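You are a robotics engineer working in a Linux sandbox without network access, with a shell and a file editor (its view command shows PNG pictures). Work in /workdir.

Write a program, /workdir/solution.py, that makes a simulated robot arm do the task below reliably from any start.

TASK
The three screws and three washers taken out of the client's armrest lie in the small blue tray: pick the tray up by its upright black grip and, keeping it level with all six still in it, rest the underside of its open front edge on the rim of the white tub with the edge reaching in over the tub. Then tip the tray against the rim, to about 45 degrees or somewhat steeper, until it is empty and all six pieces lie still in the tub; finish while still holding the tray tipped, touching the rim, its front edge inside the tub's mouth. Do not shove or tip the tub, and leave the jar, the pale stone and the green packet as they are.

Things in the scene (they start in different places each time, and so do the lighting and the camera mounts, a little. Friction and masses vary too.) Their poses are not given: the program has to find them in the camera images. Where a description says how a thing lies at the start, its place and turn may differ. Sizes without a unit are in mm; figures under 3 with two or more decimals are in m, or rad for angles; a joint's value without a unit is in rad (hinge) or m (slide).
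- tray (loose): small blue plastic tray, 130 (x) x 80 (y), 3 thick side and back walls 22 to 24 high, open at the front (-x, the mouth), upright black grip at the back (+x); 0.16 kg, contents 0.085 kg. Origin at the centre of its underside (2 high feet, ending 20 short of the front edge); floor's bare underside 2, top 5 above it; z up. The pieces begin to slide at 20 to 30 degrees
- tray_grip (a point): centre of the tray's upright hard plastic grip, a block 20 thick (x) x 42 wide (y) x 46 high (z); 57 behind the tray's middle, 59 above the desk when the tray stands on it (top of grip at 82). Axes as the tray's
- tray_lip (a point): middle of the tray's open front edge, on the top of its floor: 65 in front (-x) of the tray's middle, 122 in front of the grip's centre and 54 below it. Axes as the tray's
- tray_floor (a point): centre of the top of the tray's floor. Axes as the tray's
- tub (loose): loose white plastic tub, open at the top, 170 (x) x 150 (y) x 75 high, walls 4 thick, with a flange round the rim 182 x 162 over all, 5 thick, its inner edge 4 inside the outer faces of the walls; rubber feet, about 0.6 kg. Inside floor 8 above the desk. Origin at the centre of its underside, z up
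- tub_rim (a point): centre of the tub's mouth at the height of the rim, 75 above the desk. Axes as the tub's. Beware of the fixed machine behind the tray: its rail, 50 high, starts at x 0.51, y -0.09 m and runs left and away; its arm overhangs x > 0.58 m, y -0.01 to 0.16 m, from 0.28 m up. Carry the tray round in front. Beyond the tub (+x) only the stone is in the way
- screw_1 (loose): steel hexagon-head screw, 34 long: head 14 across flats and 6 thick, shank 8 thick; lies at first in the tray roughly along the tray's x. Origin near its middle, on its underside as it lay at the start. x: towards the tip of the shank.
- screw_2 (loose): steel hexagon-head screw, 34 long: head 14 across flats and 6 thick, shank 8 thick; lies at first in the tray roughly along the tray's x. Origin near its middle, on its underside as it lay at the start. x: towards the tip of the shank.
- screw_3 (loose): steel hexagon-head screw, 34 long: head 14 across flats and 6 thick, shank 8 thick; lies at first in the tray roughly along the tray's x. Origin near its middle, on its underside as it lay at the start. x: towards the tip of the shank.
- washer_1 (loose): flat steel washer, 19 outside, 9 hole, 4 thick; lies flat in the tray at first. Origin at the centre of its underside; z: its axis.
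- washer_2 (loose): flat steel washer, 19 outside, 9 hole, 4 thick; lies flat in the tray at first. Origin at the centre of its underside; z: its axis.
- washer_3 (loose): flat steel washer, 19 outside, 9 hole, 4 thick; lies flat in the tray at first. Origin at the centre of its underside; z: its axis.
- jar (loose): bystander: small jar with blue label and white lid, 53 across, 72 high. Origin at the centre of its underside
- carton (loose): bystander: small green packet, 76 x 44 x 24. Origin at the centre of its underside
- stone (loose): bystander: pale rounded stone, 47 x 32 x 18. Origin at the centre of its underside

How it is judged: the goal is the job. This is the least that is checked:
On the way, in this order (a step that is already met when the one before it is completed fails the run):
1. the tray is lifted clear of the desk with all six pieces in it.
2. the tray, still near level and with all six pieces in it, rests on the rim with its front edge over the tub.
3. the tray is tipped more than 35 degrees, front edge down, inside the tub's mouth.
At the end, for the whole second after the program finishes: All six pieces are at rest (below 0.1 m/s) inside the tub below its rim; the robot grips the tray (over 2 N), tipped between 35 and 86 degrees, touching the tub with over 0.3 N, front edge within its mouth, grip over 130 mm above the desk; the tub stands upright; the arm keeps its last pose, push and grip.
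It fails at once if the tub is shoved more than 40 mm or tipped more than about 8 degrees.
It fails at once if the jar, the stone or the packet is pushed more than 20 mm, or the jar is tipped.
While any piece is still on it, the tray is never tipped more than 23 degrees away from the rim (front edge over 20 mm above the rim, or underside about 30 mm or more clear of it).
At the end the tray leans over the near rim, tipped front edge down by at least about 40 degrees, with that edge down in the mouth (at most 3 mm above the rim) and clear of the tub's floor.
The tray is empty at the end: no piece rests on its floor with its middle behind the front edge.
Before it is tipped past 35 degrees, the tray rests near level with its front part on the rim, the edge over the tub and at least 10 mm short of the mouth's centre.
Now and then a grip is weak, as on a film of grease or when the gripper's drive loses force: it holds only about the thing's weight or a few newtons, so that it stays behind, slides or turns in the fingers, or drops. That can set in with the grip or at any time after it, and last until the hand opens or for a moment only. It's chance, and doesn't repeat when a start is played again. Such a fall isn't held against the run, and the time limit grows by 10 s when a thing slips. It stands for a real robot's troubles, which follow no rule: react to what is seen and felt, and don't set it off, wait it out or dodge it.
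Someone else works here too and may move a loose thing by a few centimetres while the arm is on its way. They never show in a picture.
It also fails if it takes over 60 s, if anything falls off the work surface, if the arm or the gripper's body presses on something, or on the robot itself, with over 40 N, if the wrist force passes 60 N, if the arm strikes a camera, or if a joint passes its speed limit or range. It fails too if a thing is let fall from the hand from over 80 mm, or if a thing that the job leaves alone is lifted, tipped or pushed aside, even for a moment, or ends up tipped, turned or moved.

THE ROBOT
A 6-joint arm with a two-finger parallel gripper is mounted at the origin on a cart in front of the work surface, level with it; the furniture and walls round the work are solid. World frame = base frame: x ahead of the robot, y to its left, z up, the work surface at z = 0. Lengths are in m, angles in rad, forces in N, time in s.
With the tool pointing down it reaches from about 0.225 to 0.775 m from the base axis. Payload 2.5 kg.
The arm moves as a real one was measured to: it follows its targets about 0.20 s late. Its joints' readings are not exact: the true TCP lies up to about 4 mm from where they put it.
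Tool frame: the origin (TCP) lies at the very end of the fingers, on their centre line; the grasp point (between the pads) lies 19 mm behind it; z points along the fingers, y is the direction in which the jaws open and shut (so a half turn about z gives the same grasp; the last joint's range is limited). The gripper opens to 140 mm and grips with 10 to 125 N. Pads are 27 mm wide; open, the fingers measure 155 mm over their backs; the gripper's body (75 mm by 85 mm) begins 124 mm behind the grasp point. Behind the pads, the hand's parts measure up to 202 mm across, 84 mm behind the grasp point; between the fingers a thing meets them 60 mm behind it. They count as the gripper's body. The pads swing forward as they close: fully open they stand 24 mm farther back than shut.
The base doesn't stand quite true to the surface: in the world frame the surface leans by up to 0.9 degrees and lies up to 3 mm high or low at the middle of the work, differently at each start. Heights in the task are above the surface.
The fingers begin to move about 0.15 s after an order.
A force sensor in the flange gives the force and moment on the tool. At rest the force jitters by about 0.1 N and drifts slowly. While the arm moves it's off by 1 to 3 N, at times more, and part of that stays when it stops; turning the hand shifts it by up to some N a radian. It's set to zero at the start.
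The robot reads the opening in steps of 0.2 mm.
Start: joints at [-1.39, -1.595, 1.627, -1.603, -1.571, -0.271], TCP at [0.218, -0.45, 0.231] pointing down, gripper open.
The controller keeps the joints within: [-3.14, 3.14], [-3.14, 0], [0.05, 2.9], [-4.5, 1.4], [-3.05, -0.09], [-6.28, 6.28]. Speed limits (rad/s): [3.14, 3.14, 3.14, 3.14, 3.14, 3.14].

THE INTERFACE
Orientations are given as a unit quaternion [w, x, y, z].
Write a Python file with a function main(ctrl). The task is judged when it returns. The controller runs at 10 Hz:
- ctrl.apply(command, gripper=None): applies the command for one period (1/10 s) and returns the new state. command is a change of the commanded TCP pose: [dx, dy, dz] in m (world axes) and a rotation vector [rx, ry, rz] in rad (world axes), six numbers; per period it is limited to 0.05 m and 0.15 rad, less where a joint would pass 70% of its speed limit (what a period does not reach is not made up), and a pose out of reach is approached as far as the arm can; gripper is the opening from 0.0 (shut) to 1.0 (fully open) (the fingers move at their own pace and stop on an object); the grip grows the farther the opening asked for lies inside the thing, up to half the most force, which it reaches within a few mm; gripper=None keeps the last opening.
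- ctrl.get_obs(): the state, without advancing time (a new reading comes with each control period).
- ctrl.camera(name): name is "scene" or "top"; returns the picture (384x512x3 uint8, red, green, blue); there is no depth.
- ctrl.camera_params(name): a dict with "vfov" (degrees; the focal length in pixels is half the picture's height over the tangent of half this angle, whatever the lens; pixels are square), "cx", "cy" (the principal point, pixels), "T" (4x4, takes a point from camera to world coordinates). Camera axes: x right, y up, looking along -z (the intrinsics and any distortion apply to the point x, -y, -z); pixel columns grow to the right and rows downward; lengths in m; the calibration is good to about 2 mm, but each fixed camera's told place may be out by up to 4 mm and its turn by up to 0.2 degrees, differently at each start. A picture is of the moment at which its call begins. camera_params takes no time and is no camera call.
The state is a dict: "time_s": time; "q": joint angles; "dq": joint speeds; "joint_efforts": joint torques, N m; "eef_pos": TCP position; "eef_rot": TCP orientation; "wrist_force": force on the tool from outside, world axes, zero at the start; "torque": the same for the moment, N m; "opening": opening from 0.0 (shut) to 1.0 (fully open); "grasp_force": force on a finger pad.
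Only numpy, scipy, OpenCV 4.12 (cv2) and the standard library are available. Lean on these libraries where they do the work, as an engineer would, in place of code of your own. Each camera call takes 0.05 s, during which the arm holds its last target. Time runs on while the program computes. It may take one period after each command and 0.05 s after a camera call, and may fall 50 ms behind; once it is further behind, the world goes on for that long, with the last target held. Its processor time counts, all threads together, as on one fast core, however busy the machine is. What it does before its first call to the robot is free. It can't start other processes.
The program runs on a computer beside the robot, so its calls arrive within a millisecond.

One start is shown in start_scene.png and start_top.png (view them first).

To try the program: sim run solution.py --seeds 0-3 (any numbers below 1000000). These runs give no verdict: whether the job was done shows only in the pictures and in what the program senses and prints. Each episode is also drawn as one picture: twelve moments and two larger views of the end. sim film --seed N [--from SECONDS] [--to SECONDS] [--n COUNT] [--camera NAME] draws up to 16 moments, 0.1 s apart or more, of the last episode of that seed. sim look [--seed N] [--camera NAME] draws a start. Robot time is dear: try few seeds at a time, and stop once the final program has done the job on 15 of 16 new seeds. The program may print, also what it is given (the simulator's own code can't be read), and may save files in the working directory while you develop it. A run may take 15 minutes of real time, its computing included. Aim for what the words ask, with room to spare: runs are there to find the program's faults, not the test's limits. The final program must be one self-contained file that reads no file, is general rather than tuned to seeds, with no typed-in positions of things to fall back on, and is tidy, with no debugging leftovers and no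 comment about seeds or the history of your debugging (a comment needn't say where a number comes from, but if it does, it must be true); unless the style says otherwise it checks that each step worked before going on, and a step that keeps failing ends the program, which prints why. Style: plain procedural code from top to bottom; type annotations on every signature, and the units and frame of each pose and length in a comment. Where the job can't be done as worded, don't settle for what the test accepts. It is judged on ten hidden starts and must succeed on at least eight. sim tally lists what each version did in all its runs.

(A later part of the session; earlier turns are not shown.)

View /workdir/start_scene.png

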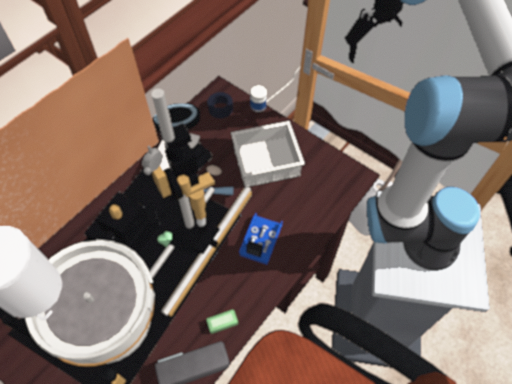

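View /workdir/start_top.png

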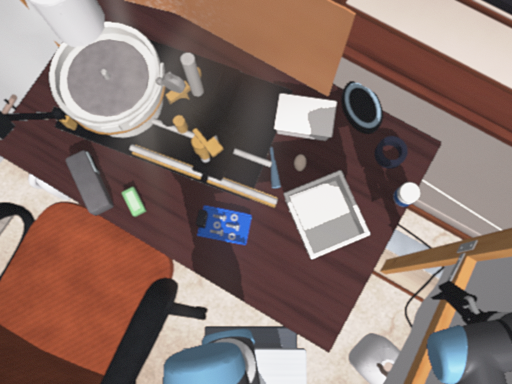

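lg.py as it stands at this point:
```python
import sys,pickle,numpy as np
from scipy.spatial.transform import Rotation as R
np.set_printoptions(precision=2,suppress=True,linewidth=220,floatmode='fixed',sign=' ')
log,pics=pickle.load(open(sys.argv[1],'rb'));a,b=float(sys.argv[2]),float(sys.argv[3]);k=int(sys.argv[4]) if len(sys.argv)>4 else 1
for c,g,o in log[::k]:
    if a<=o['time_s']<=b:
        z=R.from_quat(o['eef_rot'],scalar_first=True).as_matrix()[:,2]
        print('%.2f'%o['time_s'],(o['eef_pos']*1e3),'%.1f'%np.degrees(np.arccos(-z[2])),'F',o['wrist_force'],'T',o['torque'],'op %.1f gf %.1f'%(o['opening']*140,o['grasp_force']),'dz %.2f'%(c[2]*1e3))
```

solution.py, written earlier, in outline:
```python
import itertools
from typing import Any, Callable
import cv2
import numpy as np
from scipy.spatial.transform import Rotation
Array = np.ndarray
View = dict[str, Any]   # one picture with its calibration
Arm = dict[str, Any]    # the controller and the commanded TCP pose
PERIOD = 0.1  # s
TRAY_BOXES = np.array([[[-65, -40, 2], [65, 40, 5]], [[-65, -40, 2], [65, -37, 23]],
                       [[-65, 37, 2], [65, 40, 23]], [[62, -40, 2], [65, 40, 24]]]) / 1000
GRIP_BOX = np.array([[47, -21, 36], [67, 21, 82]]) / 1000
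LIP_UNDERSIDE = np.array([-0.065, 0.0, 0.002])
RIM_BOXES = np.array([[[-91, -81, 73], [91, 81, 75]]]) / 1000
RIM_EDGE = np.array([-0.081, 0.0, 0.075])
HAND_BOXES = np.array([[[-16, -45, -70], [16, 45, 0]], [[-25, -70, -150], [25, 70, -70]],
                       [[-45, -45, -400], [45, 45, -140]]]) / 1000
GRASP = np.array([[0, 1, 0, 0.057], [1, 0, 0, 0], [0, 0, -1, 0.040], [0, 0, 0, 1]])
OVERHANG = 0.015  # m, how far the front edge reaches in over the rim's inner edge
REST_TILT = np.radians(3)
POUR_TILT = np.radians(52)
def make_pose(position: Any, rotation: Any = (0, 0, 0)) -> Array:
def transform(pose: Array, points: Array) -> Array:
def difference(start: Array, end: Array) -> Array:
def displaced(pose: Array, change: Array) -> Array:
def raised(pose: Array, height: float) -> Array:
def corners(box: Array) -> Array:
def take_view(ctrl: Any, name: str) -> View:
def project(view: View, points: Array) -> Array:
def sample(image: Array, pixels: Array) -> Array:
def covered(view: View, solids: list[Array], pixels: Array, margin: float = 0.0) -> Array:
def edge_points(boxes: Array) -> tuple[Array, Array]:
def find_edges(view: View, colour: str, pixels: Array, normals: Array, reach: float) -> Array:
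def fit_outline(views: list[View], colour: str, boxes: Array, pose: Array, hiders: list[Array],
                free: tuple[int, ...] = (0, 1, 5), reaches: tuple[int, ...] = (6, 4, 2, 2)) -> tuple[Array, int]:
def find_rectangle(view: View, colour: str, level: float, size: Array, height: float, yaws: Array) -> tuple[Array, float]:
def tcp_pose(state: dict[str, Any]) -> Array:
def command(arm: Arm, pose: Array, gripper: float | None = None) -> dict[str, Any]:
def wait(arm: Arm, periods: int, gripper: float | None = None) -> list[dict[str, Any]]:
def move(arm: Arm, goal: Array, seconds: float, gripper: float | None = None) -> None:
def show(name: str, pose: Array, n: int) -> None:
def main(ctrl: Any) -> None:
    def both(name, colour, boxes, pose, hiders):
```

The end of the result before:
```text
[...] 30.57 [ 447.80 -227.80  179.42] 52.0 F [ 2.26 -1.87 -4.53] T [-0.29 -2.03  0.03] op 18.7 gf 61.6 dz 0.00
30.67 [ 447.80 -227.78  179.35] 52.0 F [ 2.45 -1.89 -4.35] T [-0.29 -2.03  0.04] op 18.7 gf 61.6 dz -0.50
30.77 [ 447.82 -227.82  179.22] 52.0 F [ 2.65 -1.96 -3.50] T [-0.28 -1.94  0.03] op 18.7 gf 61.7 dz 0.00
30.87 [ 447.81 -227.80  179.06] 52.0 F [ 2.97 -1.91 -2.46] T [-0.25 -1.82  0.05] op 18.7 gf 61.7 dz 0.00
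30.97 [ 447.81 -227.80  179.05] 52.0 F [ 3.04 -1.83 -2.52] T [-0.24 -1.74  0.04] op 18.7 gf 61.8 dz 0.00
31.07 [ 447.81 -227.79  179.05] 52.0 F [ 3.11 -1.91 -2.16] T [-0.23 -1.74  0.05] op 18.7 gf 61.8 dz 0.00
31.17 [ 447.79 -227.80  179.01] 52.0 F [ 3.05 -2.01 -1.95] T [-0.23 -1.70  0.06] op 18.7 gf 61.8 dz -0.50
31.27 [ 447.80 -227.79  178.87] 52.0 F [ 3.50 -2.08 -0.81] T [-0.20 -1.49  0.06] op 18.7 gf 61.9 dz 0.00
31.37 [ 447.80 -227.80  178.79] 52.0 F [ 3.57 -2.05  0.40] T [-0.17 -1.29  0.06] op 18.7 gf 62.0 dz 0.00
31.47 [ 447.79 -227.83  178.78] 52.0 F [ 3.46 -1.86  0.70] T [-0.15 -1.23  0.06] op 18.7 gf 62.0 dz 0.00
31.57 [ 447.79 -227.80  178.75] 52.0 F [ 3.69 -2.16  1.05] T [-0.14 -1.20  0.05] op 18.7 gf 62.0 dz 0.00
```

View /workdir/pics/film_17_0.png

```bash
cd /workdir; python3 lg.py d/r_2980294.pkl 14.3 17.4; cat > pv.py <<'E'
import sys,pickle,numpy as np,cv2
import solution as S
log,pics=pickle.load(open(sys.argv[1],'rb'));sel=[int(x) for x in sys.argv[2].split(',')] if len(sys.argv)>2 else range(len(pics))
class C:
    def __init__(s,p):s.p=p
    def camera(s,n):return s.p[1]
    def camera_params(s,n):return s.p[2]
ims=[]
for i in sel:
    p=pics[i];v=S.take_view(C(p),p[0]);T=S.tcp_pose(p[3])@np.linalg.inv(S.GRASP)
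    c=S.project(v,S.transform(T,np.array([-.04,0,0])))
    im=cv2.resize(cv2.getRectSubPix(p[1],(140,140),tuple(map(float,c)))[...,::-1],None,fx=3.2,fy=3.2,interpolation=cv2.INTER_CUBIC)
    cv2.putText(im,'%d %s %.1f'%(i,p[0],p[3]['time_s']),(4,16),0,.55,(0,255,255));ims.append(im)
while len(ims)%4: ims.append(ims[0]*0)
cv2.imwrite('a.png',np.vstack([np.hstack(ims[i:i+4]) for i in range(0,len(ims),4)]))
E
python3 pv.py d/r_2980294.pkl 2,3,4,5,8,9,10,11,12,13,14,15
```

View /workdir/a.png

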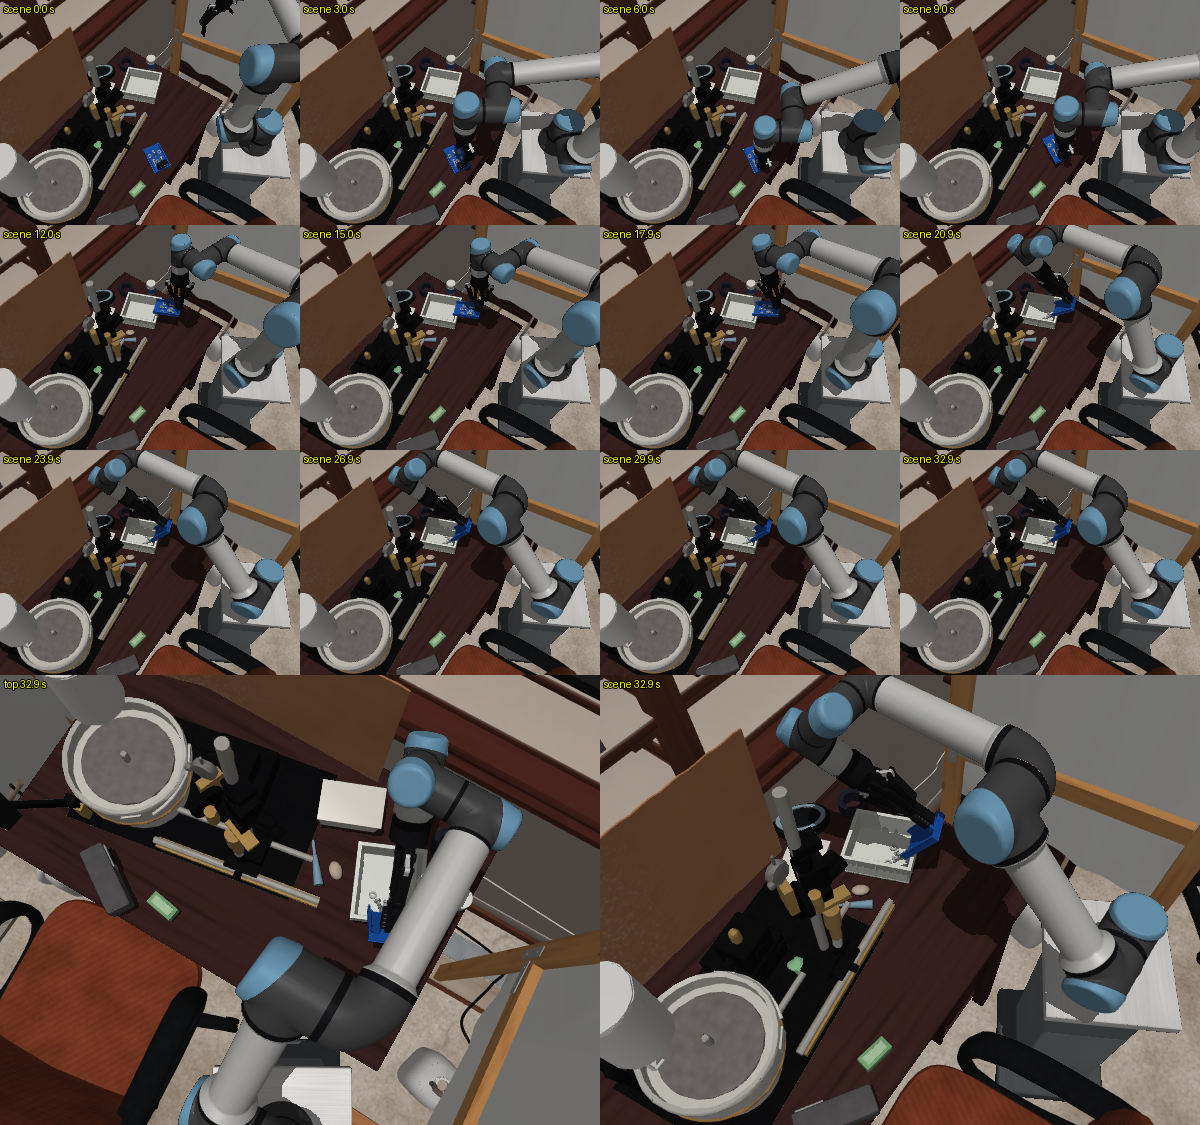

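```text
14.37 [ 379.18 -219.12  123.32] 3.0 F [ 4.10 -2.12 -2.40] T [-0.08 -0.21 -0.00] op 18.7 gf 60.8 dz -0.50
14.47 [ 379.20 -219.12  122.82] 3.0 F [ 4.39 -2.40 -2.39] T [-0.09 -0.22 -0.01] op 18.7 gf 60.8 dz -0.50
14.57 [ 379.19 -219.11  122.30] 3.0 F [ 4.33 -2.45 -2.25] T [-0.08 -0.21 -0.00] op 18.7 gf 60.8 dz -0.50
14.67 [ 379.18 -219.12  121.81] 3.0 F [ 4.37 -2.42 -2.46] T [-0.08 -0.23  0.01] op 18.7 gf 60.8 dz -0.50
14.77 [ 379.19 -219.10  121.32] 3.0 F [ 4.53 -2.16 -2.54] T [-0.08 -0.22 -0.00] op 18.7 gf 60.8 dz -0.50
14.87 [ 379.17 -219.13  120.79] 3.0 F [ 4.23 -2.17 -2.76] T [-0.09 -0.22 -0.00] op 18.7 gf 60.8 dz -0.50
14.97 [ 379.18 -219.11  120.31] 3.0 F [ 4.32 -2.35 -2.44] T [-0.09 -0.22  0.00] op 18.7 gf 60.8 dz -0.50
15.07 [ 379.21 -219.09  119.82] 3.0 F [ 4.27 -2.16 -2.57] T [-0.08 -0.22 -0.00] op 18.7 gf 60.8 dz -0.50
15.17 [ 379.19 -219.14  119.31] 3.0 F [ 4.01 -2.24 -2.43] T [-0.08 -0.21  0.01] op 18.7 gf 60.8 dz -0.50
15.27 [ 379.18 -219.11  118.83] 3.0 F [ 4.38 -2.42 -2.41] T [-0.09 -0.21 -0.00] op 18.7 gf 60.8 dz -0.50
15.37 [ 379.18 -219.13  118.31] 3.0 F [ 4.24 -2.26 -2.71] T [-0.09 -0.21  0.00] op 18.7 gf 60.8 dz -0.50
15.47 [ 379.23 -219.13  117.84] 3.0 F [ 4.00 -2.20 -1.55] T [-0.03 -0.18  0.01] op 18.7 gf 61.0 dz -0.50
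15.57 [ 379.21 -219.20  117.44] 3.0 F [ 2.70 -1.82  1.18] T [ 0.09  0.16  0.04] op 18.7 gf 61.3 dz -0.50
15.67 [ 379.21 -219.28  117.12] 3.0 F [ 1.37 -1.33  3.60] T [ 0.23  0.48  0.06] op 18.7 gf 61.5 dz 0.00
15.77 [ 379.19 -219.31  116.93] 3.0 F [ 0.71 -1.12  5.27] T [ 0.34  0.64  0.08] op 18.7 gf 61.7 dz 0.00
15.87 [ 379.19 -219.32  116.85] 3.0 F [ 0.28 -0.68  5.64] T [ 0.38  0.73  0.09] op 18.7 gf 61.7 dz 0.00
15.97 [ 379.20 -219.35  116.85] 3.0 F [ 0.31 -0.69  5.76] T [ 0.39  0.76  0.09] op 18.7 gf 61.7 dz 0.00
16.07 [ 379.22 -219.33  116.85] 3.0 F [ 0.29 -0.90  5.63] T [ 0.40  0.76  0.09] op 18.7 gf 61.7 dz 0.00
16.17 [ 379.20 -219.36  116.86] 3.0 F [ 0.23 -0.75  5.93] T [ 0.40  0.77  0.10] op 18.7 gf 61.7 dz 0.00
16.27 [ 379.20 -219.33  116.83] 3.0 F [ 0.15 -0.95  6.03] T [ 0.40  0.77  0.10] op 18.7 gf 61.7 dz 0.00
16.37 [ 379.20 -219.36  116.84] 3.0 F [ 0.24 -0.73  5.98] T [ 0.40  0.76  0.09] op 18.7 gf 61.7 dz 0.00
16.57 [ 379.24 -219.34  116.87] 3.0 F [ 0.31 -0.50  5.95] T [ 0.41  0.77  0.09] op 18.7 gf 61.7 dz 0.00
16.67 [ 379.22 -219.26  116.92] 3.1 F [ 0.19 -0.54  5.53] T [ 0.42  0.70  0.10] op 18.7 gf 61.7 dz 1.73
16.77 [ 379.48 -219.28  117.62] 3.4 F [ 0.60 -0.89  3.91] T [ 0.40  0.58  0.09] op 18.7 gf 61.6 dz 1.71
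16.87 [ 379.98 -219.35  118.91] 4.1 F [ 1.49 -0.95  2.74] T [ 0.34  0.50  0.08] op 18.7 gf 61.5 dz 1.63
16.97 [ 380.55 -219.36  120.35] 4.8 F [ 1.26 -1.47  1.51] T [ 0.30  0.44  0.06] op 18.7 gf 61.3 dz 1.58
17.07 [ 381.18 -219.43  121.87] 5.7 F [ 1.82 -1.38  0.75] T [ 0.27  0.38  0.06] op 18.7 gf 61.2 dz 1.52
17.17 [ 381.95 -219.53  123.39] 6.5 F [ 2.54 -1.48 -0.31] T [ 0.14  0.07  0.03] op 18.7 gf 61.1 dz 1.48
17.27 [ 382.73 -219.61  124.86] 7.3 F [ 3.35 -1.85 -1.57] T [ 0.03 -0.19  0.01] op 18.7 gf 61.0 dz 1.42
17.37 [ 383.47 -219.69  126.29] 8.1 F [ 3.46 -2.04 -2.10] T [-0.01 -0.26  0.00] op 18.7 gf 61.0 dz 1.36
```

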